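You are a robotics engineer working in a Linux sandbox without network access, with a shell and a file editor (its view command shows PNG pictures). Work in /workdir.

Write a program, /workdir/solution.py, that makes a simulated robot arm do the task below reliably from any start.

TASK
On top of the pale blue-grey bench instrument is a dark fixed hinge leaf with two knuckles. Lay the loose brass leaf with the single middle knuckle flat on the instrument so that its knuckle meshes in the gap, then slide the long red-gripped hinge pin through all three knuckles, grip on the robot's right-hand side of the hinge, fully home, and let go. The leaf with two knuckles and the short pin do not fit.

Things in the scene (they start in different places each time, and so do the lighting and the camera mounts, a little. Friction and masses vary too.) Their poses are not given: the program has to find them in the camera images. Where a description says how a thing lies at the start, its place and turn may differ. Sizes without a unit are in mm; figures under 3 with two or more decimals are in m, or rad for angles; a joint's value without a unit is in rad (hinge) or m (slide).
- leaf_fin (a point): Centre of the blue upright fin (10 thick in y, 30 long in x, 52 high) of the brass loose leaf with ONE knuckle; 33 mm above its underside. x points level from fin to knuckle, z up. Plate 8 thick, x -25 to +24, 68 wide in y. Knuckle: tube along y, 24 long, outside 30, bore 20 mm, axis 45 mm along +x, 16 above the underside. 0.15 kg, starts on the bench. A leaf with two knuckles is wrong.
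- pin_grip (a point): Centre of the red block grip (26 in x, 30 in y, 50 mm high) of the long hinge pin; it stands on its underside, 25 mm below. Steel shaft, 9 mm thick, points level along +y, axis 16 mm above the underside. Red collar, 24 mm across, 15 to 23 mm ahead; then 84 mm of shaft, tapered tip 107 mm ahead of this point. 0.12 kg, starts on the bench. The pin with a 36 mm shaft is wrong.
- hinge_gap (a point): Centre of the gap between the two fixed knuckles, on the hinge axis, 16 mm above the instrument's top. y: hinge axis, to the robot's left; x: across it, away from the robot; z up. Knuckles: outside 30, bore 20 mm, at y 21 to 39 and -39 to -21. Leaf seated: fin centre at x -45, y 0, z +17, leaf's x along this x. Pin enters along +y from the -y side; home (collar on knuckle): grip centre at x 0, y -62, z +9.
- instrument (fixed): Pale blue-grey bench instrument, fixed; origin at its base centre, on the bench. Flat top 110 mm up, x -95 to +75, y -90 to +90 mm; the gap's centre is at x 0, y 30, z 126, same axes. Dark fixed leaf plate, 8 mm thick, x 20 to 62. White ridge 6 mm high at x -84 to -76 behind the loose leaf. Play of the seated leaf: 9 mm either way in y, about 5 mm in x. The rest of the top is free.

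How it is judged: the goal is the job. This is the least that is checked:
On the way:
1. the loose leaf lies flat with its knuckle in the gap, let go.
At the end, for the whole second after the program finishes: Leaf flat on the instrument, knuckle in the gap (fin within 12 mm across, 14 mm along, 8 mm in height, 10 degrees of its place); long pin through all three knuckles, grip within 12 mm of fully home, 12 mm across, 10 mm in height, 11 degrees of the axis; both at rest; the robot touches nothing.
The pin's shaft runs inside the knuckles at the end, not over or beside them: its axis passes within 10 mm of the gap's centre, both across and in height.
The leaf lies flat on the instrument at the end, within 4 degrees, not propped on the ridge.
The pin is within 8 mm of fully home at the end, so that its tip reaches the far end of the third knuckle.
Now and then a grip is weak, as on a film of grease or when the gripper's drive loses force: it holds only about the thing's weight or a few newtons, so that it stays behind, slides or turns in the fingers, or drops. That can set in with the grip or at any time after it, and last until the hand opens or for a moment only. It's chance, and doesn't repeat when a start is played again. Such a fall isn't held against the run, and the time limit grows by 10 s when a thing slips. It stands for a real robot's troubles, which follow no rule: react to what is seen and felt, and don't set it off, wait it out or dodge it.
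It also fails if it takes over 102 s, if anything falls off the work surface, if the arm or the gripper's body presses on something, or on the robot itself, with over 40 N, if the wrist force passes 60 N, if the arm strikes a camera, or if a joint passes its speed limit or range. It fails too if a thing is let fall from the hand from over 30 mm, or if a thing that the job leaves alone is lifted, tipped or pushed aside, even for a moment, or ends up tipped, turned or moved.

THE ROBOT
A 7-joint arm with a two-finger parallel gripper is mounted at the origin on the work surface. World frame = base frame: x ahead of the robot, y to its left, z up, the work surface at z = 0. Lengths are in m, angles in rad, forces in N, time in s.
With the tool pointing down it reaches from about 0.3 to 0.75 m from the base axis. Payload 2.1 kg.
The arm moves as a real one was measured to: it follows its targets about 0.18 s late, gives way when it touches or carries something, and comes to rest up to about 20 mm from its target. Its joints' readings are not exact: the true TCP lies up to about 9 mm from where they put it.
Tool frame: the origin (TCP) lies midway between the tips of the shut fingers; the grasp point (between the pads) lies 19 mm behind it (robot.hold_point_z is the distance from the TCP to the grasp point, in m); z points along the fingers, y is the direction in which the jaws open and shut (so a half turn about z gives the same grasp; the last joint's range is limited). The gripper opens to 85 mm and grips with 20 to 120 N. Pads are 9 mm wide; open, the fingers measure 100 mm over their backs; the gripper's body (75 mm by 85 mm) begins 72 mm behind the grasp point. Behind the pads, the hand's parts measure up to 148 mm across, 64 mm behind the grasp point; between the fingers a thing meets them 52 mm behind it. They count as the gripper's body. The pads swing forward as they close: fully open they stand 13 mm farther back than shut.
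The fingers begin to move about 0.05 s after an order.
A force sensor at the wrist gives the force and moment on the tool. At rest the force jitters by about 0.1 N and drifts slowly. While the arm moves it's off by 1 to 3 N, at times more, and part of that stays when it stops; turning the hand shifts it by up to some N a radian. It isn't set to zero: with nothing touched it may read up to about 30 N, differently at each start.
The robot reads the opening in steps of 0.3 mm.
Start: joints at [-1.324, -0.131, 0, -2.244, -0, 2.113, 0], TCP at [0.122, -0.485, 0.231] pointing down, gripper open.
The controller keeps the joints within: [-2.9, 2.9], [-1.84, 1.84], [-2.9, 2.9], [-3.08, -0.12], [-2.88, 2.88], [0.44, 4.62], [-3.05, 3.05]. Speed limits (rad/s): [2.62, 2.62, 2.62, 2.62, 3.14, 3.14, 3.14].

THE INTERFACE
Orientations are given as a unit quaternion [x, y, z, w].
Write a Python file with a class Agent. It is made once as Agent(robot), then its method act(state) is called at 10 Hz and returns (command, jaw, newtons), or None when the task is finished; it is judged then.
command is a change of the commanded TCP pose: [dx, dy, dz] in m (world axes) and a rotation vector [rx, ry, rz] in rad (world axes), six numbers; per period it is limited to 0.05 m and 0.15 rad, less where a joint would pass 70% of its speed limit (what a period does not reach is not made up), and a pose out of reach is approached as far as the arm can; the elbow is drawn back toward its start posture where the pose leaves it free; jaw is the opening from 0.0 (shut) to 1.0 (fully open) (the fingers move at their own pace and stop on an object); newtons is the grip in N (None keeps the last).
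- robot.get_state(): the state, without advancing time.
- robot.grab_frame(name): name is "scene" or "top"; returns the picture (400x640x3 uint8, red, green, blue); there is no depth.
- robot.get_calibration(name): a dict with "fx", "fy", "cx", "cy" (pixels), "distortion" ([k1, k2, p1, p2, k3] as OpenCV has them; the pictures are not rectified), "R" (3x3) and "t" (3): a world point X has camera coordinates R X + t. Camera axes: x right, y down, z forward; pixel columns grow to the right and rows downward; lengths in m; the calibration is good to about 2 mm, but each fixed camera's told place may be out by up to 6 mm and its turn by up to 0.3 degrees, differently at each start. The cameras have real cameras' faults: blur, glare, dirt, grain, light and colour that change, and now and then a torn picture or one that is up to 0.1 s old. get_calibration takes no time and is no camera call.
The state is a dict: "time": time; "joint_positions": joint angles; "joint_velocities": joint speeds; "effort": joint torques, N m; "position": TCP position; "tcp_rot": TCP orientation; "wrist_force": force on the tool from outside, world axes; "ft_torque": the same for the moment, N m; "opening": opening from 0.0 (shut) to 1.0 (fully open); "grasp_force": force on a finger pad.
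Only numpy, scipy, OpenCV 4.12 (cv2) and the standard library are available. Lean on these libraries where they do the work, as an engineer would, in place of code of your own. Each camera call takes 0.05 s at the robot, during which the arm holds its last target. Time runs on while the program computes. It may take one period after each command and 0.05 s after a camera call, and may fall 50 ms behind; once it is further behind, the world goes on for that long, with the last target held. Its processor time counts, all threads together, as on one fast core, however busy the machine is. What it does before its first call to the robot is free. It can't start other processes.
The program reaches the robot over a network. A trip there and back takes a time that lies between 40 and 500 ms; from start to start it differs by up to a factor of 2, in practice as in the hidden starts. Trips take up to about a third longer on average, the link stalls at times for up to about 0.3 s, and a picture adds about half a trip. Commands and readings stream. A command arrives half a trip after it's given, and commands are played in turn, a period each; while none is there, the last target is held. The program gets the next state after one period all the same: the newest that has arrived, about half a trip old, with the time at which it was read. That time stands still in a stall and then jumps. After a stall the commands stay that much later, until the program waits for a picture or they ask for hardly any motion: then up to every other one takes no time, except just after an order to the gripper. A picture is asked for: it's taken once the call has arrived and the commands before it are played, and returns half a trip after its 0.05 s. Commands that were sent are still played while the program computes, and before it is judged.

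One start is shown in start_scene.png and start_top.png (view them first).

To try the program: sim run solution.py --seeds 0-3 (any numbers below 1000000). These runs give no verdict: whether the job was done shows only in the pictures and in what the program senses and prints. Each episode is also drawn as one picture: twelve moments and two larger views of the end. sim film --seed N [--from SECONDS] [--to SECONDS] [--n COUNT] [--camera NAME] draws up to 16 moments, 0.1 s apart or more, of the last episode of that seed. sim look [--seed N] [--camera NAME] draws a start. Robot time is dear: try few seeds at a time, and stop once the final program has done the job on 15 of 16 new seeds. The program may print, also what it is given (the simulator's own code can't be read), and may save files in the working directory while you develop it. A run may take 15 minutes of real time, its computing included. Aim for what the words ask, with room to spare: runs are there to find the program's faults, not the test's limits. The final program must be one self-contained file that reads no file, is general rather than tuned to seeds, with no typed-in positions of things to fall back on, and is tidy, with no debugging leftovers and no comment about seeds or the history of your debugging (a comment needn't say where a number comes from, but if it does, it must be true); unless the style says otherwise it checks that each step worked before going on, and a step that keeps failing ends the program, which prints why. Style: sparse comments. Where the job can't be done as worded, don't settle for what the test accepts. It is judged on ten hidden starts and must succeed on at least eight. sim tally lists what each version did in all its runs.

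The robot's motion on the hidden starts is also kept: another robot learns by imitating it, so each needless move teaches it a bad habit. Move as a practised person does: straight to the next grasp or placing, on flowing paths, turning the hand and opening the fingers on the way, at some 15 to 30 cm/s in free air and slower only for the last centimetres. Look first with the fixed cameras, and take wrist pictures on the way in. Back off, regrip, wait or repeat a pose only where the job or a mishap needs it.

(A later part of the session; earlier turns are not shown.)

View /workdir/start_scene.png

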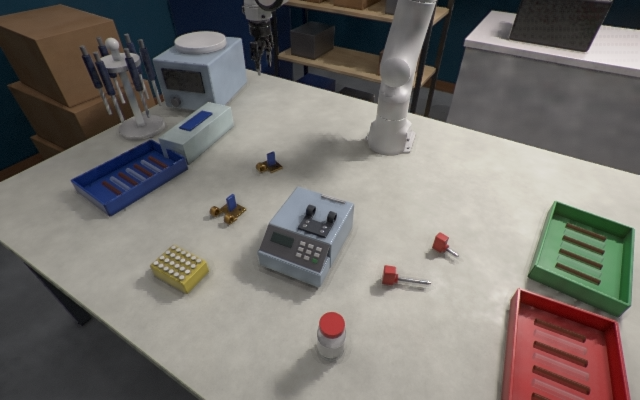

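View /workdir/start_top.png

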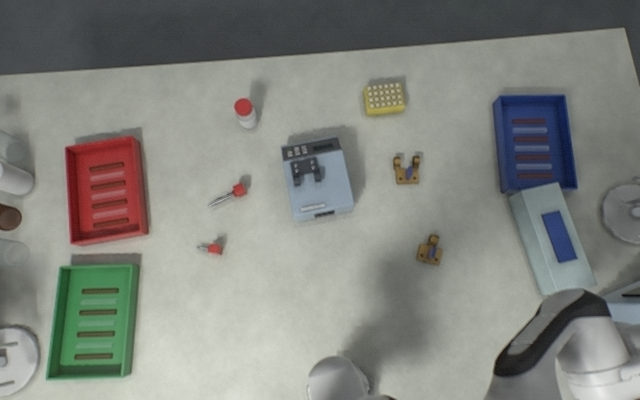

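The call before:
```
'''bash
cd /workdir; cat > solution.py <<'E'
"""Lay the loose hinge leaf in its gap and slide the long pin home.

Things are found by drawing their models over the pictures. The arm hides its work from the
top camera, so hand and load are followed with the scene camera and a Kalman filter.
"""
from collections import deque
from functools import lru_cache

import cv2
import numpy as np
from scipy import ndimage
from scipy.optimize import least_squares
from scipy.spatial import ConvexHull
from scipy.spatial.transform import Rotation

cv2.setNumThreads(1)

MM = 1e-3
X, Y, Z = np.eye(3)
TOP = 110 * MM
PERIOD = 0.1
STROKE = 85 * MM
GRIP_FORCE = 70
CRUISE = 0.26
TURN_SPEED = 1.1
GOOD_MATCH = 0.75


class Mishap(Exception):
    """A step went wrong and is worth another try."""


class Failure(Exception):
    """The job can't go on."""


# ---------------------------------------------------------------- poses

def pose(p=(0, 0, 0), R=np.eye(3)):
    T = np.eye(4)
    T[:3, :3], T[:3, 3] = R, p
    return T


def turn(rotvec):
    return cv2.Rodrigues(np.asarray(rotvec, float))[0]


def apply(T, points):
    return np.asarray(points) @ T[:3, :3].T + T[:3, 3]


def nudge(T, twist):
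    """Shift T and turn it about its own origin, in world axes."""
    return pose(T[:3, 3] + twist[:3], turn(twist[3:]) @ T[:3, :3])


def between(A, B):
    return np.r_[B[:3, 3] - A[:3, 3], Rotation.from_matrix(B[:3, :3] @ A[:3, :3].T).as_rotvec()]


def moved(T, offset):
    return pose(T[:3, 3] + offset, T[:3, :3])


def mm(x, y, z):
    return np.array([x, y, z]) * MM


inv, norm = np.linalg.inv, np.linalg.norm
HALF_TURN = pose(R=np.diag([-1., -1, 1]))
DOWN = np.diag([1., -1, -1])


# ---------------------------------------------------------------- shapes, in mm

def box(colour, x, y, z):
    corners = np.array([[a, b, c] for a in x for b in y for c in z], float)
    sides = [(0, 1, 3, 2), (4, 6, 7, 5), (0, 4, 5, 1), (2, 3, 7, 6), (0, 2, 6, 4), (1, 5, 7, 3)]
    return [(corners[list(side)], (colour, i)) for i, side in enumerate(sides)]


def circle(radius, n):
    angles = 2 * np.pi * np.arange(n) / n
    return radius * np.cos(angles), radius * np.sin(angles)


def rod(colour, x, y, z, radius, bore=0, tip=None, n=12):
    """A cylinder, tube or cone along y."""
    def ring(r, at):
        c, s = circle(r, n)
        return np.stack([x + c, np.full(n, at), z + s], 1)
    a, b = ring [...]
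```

View /workdir/pics/r.png

```text
0 0.64 [array([590.7,  59.7, -10.5]), array([ 604.7, -188.4,  -21.3]), array([523.1, 369.2,  27. ])] 2
0 [38.  -0.4  1.7  0.2] [26.  -1.5  2.5  0.8] [14.   0.7  0.2  0.9] [43.  -1.9 -1.1 -2.6] [36.   0.9 -1.6  2.6] ins x 0.3 1.3 223
1 0.7 [array([586.1, 109.1,  14.8]), array([ 620.4, -201.3,   -3.4]), array([584.3, 326.2, -22.5])] 2
1 [38.  -0.9  0.3  2.1] [28.  -0.   2.9  0.3] [14.  -0.3 -0.2  0.2] [26.  -1.7  0.2  1.8] [33.   0.8 -1.7  2.7] ins x -0.6 2.8 205
2 0.71 [array([606.6,  56.3, -11.1]), array([ 597.5, -308.6,   13. ]), array([418.6, 315.2,  12. ])] 2
2 [39.  -2.1  1.5 -2.6] [30.   0.9  1.2  2. ] [14.  -0.4  0.4 -0.8] [36.  -1.3 -0.2  0.6] [33.  -2.3 -1.1  2.2] ins x -3.5 -0.1 218
3 0.57 [array([574.5,  53.5,   3.2]), array([ 583.4, -245.7,  -16.1]), array([580.9, 267.9,   0. ])] 2
3 [33.   0.8  0.8  1.8] [26.   0.6  2.3 -0.4] [14.   0.2 -0.5 -0.8] [29.  -0.   0.4  2.4] [29.   0.6 -0.7  1.2] ins x -0.6 1.5 197
4 0.58 [array([615.5,  95.5,  -5.1]), array([ 333.5, -332.1,  -21.8]), array([537.9, 269.8,  -7.5])] 2
4 [27.  -1.4  1.3 -0.4] [34.  -1.5  2.6  1.9] [14.   0.2  0.   0.3] [33.  -2.4 -0.6 -0.6] [30.  -1.  -1.6  2.8] ins x -2.6 0.2 204
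5 0.59 [array([620.9,  76. , -10.6]), array([ 569.8, -360.6,  -15.8]), array([487.4, 261.5,  16.5])] 2
5 [34.  -1.5  1.2  1.3] [33.   0.1  2.7  1.9] [14.  -0.8 -0.3 -0.5] [38.  -1.7 -0.  -0.1] [30.  -2.1 -1.   2.8] ins x -4.8 1.3 215
6 0.64 [array([599.6,  63.3,  -2. ]), array([ 460.9, -166.8,   -7.5]), array([535. , 329.4, -22.5])] 2
6 [34.  -2.1  1.4  0.5] [25.  -1.1  1.6  1.8] [14.  -0.   0.4 -1.9] [27.  -0.2 -0.1  0.5] [32.  -0.3 -1.3  2.2] ins x -2.4 2.8 198
7 0.54 [array([603.7, 100.9,  -6.4]), array([ 528.9, -318.4,   18. ]), array([493. , 261.9,  21. ])] 2
7 [30.   0.8  0.4  0.1] [32.  -0.4  2.5  1.6] [14.   0.9  0.4 -0.5] [36.  -2.3 -1.6 -0. ] [31.   0.9 -1.9  2.6] ins x -0.9 1.0 209
8 0.6 [array([589.8, 109.6,   6.1]), array([ 437.6, -238.8,   -4.8]), array([530.8, 267.8, -13.5])] 2
8 [32.  -1.6  0.8 -0.9] [28.  -1.4  2.6  3.2] [14.   0.2  0.2 -1.9] [29.  -2.  -0.7 -0.3] [29.  -1.1  1.1  2.6] ins x -0.5 0.5 198
9 0.8 [array([611.7,  61.1,   7.7]), array([ 365.3, -364.5,   21.5]), array([545.8, 283.1, -13.5])] 2
9 [32.  -1.4  1.2 -1.7] [35.  -1.5  1.8  1.6] [14.   0.2  0.  -1.7] [27.  -0.7  0.8 -0.3] [31.  -1.3 -0.4  2.5] ins x -0.8 3.4 205
10 0.57 [array([623.7,  55.6,  -8.5]), array([ 503.4, -345.8,   18.9]), array([406.2, 400.2, -21. ])] 2
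10 [36.  -1.8  1.7 -2.7] [31.  -0.5  1.5  2.1] [14.  -0.4  0.2 -1. ] [34.  -1.5 -1.6  0.7] [38.  -2.3  0.2  0.8] ins x -2.9 1.0 219
11 0.54 [array([580.2,  73.1, -11.9]), array([ 389.5, -350.8,  -16.2]), array([399.9, 422.7,   3. ])] 2
11 [29.  -1.2  1.4 -1.1] [34.  -0.7  2.5  2.7] [14.  -0.9 -0.4 -0.8] [33.  -1.1 -0.1  1. ] [37.  -0.7 -1.6  3. ] ins x -4.1 1.3 213
```

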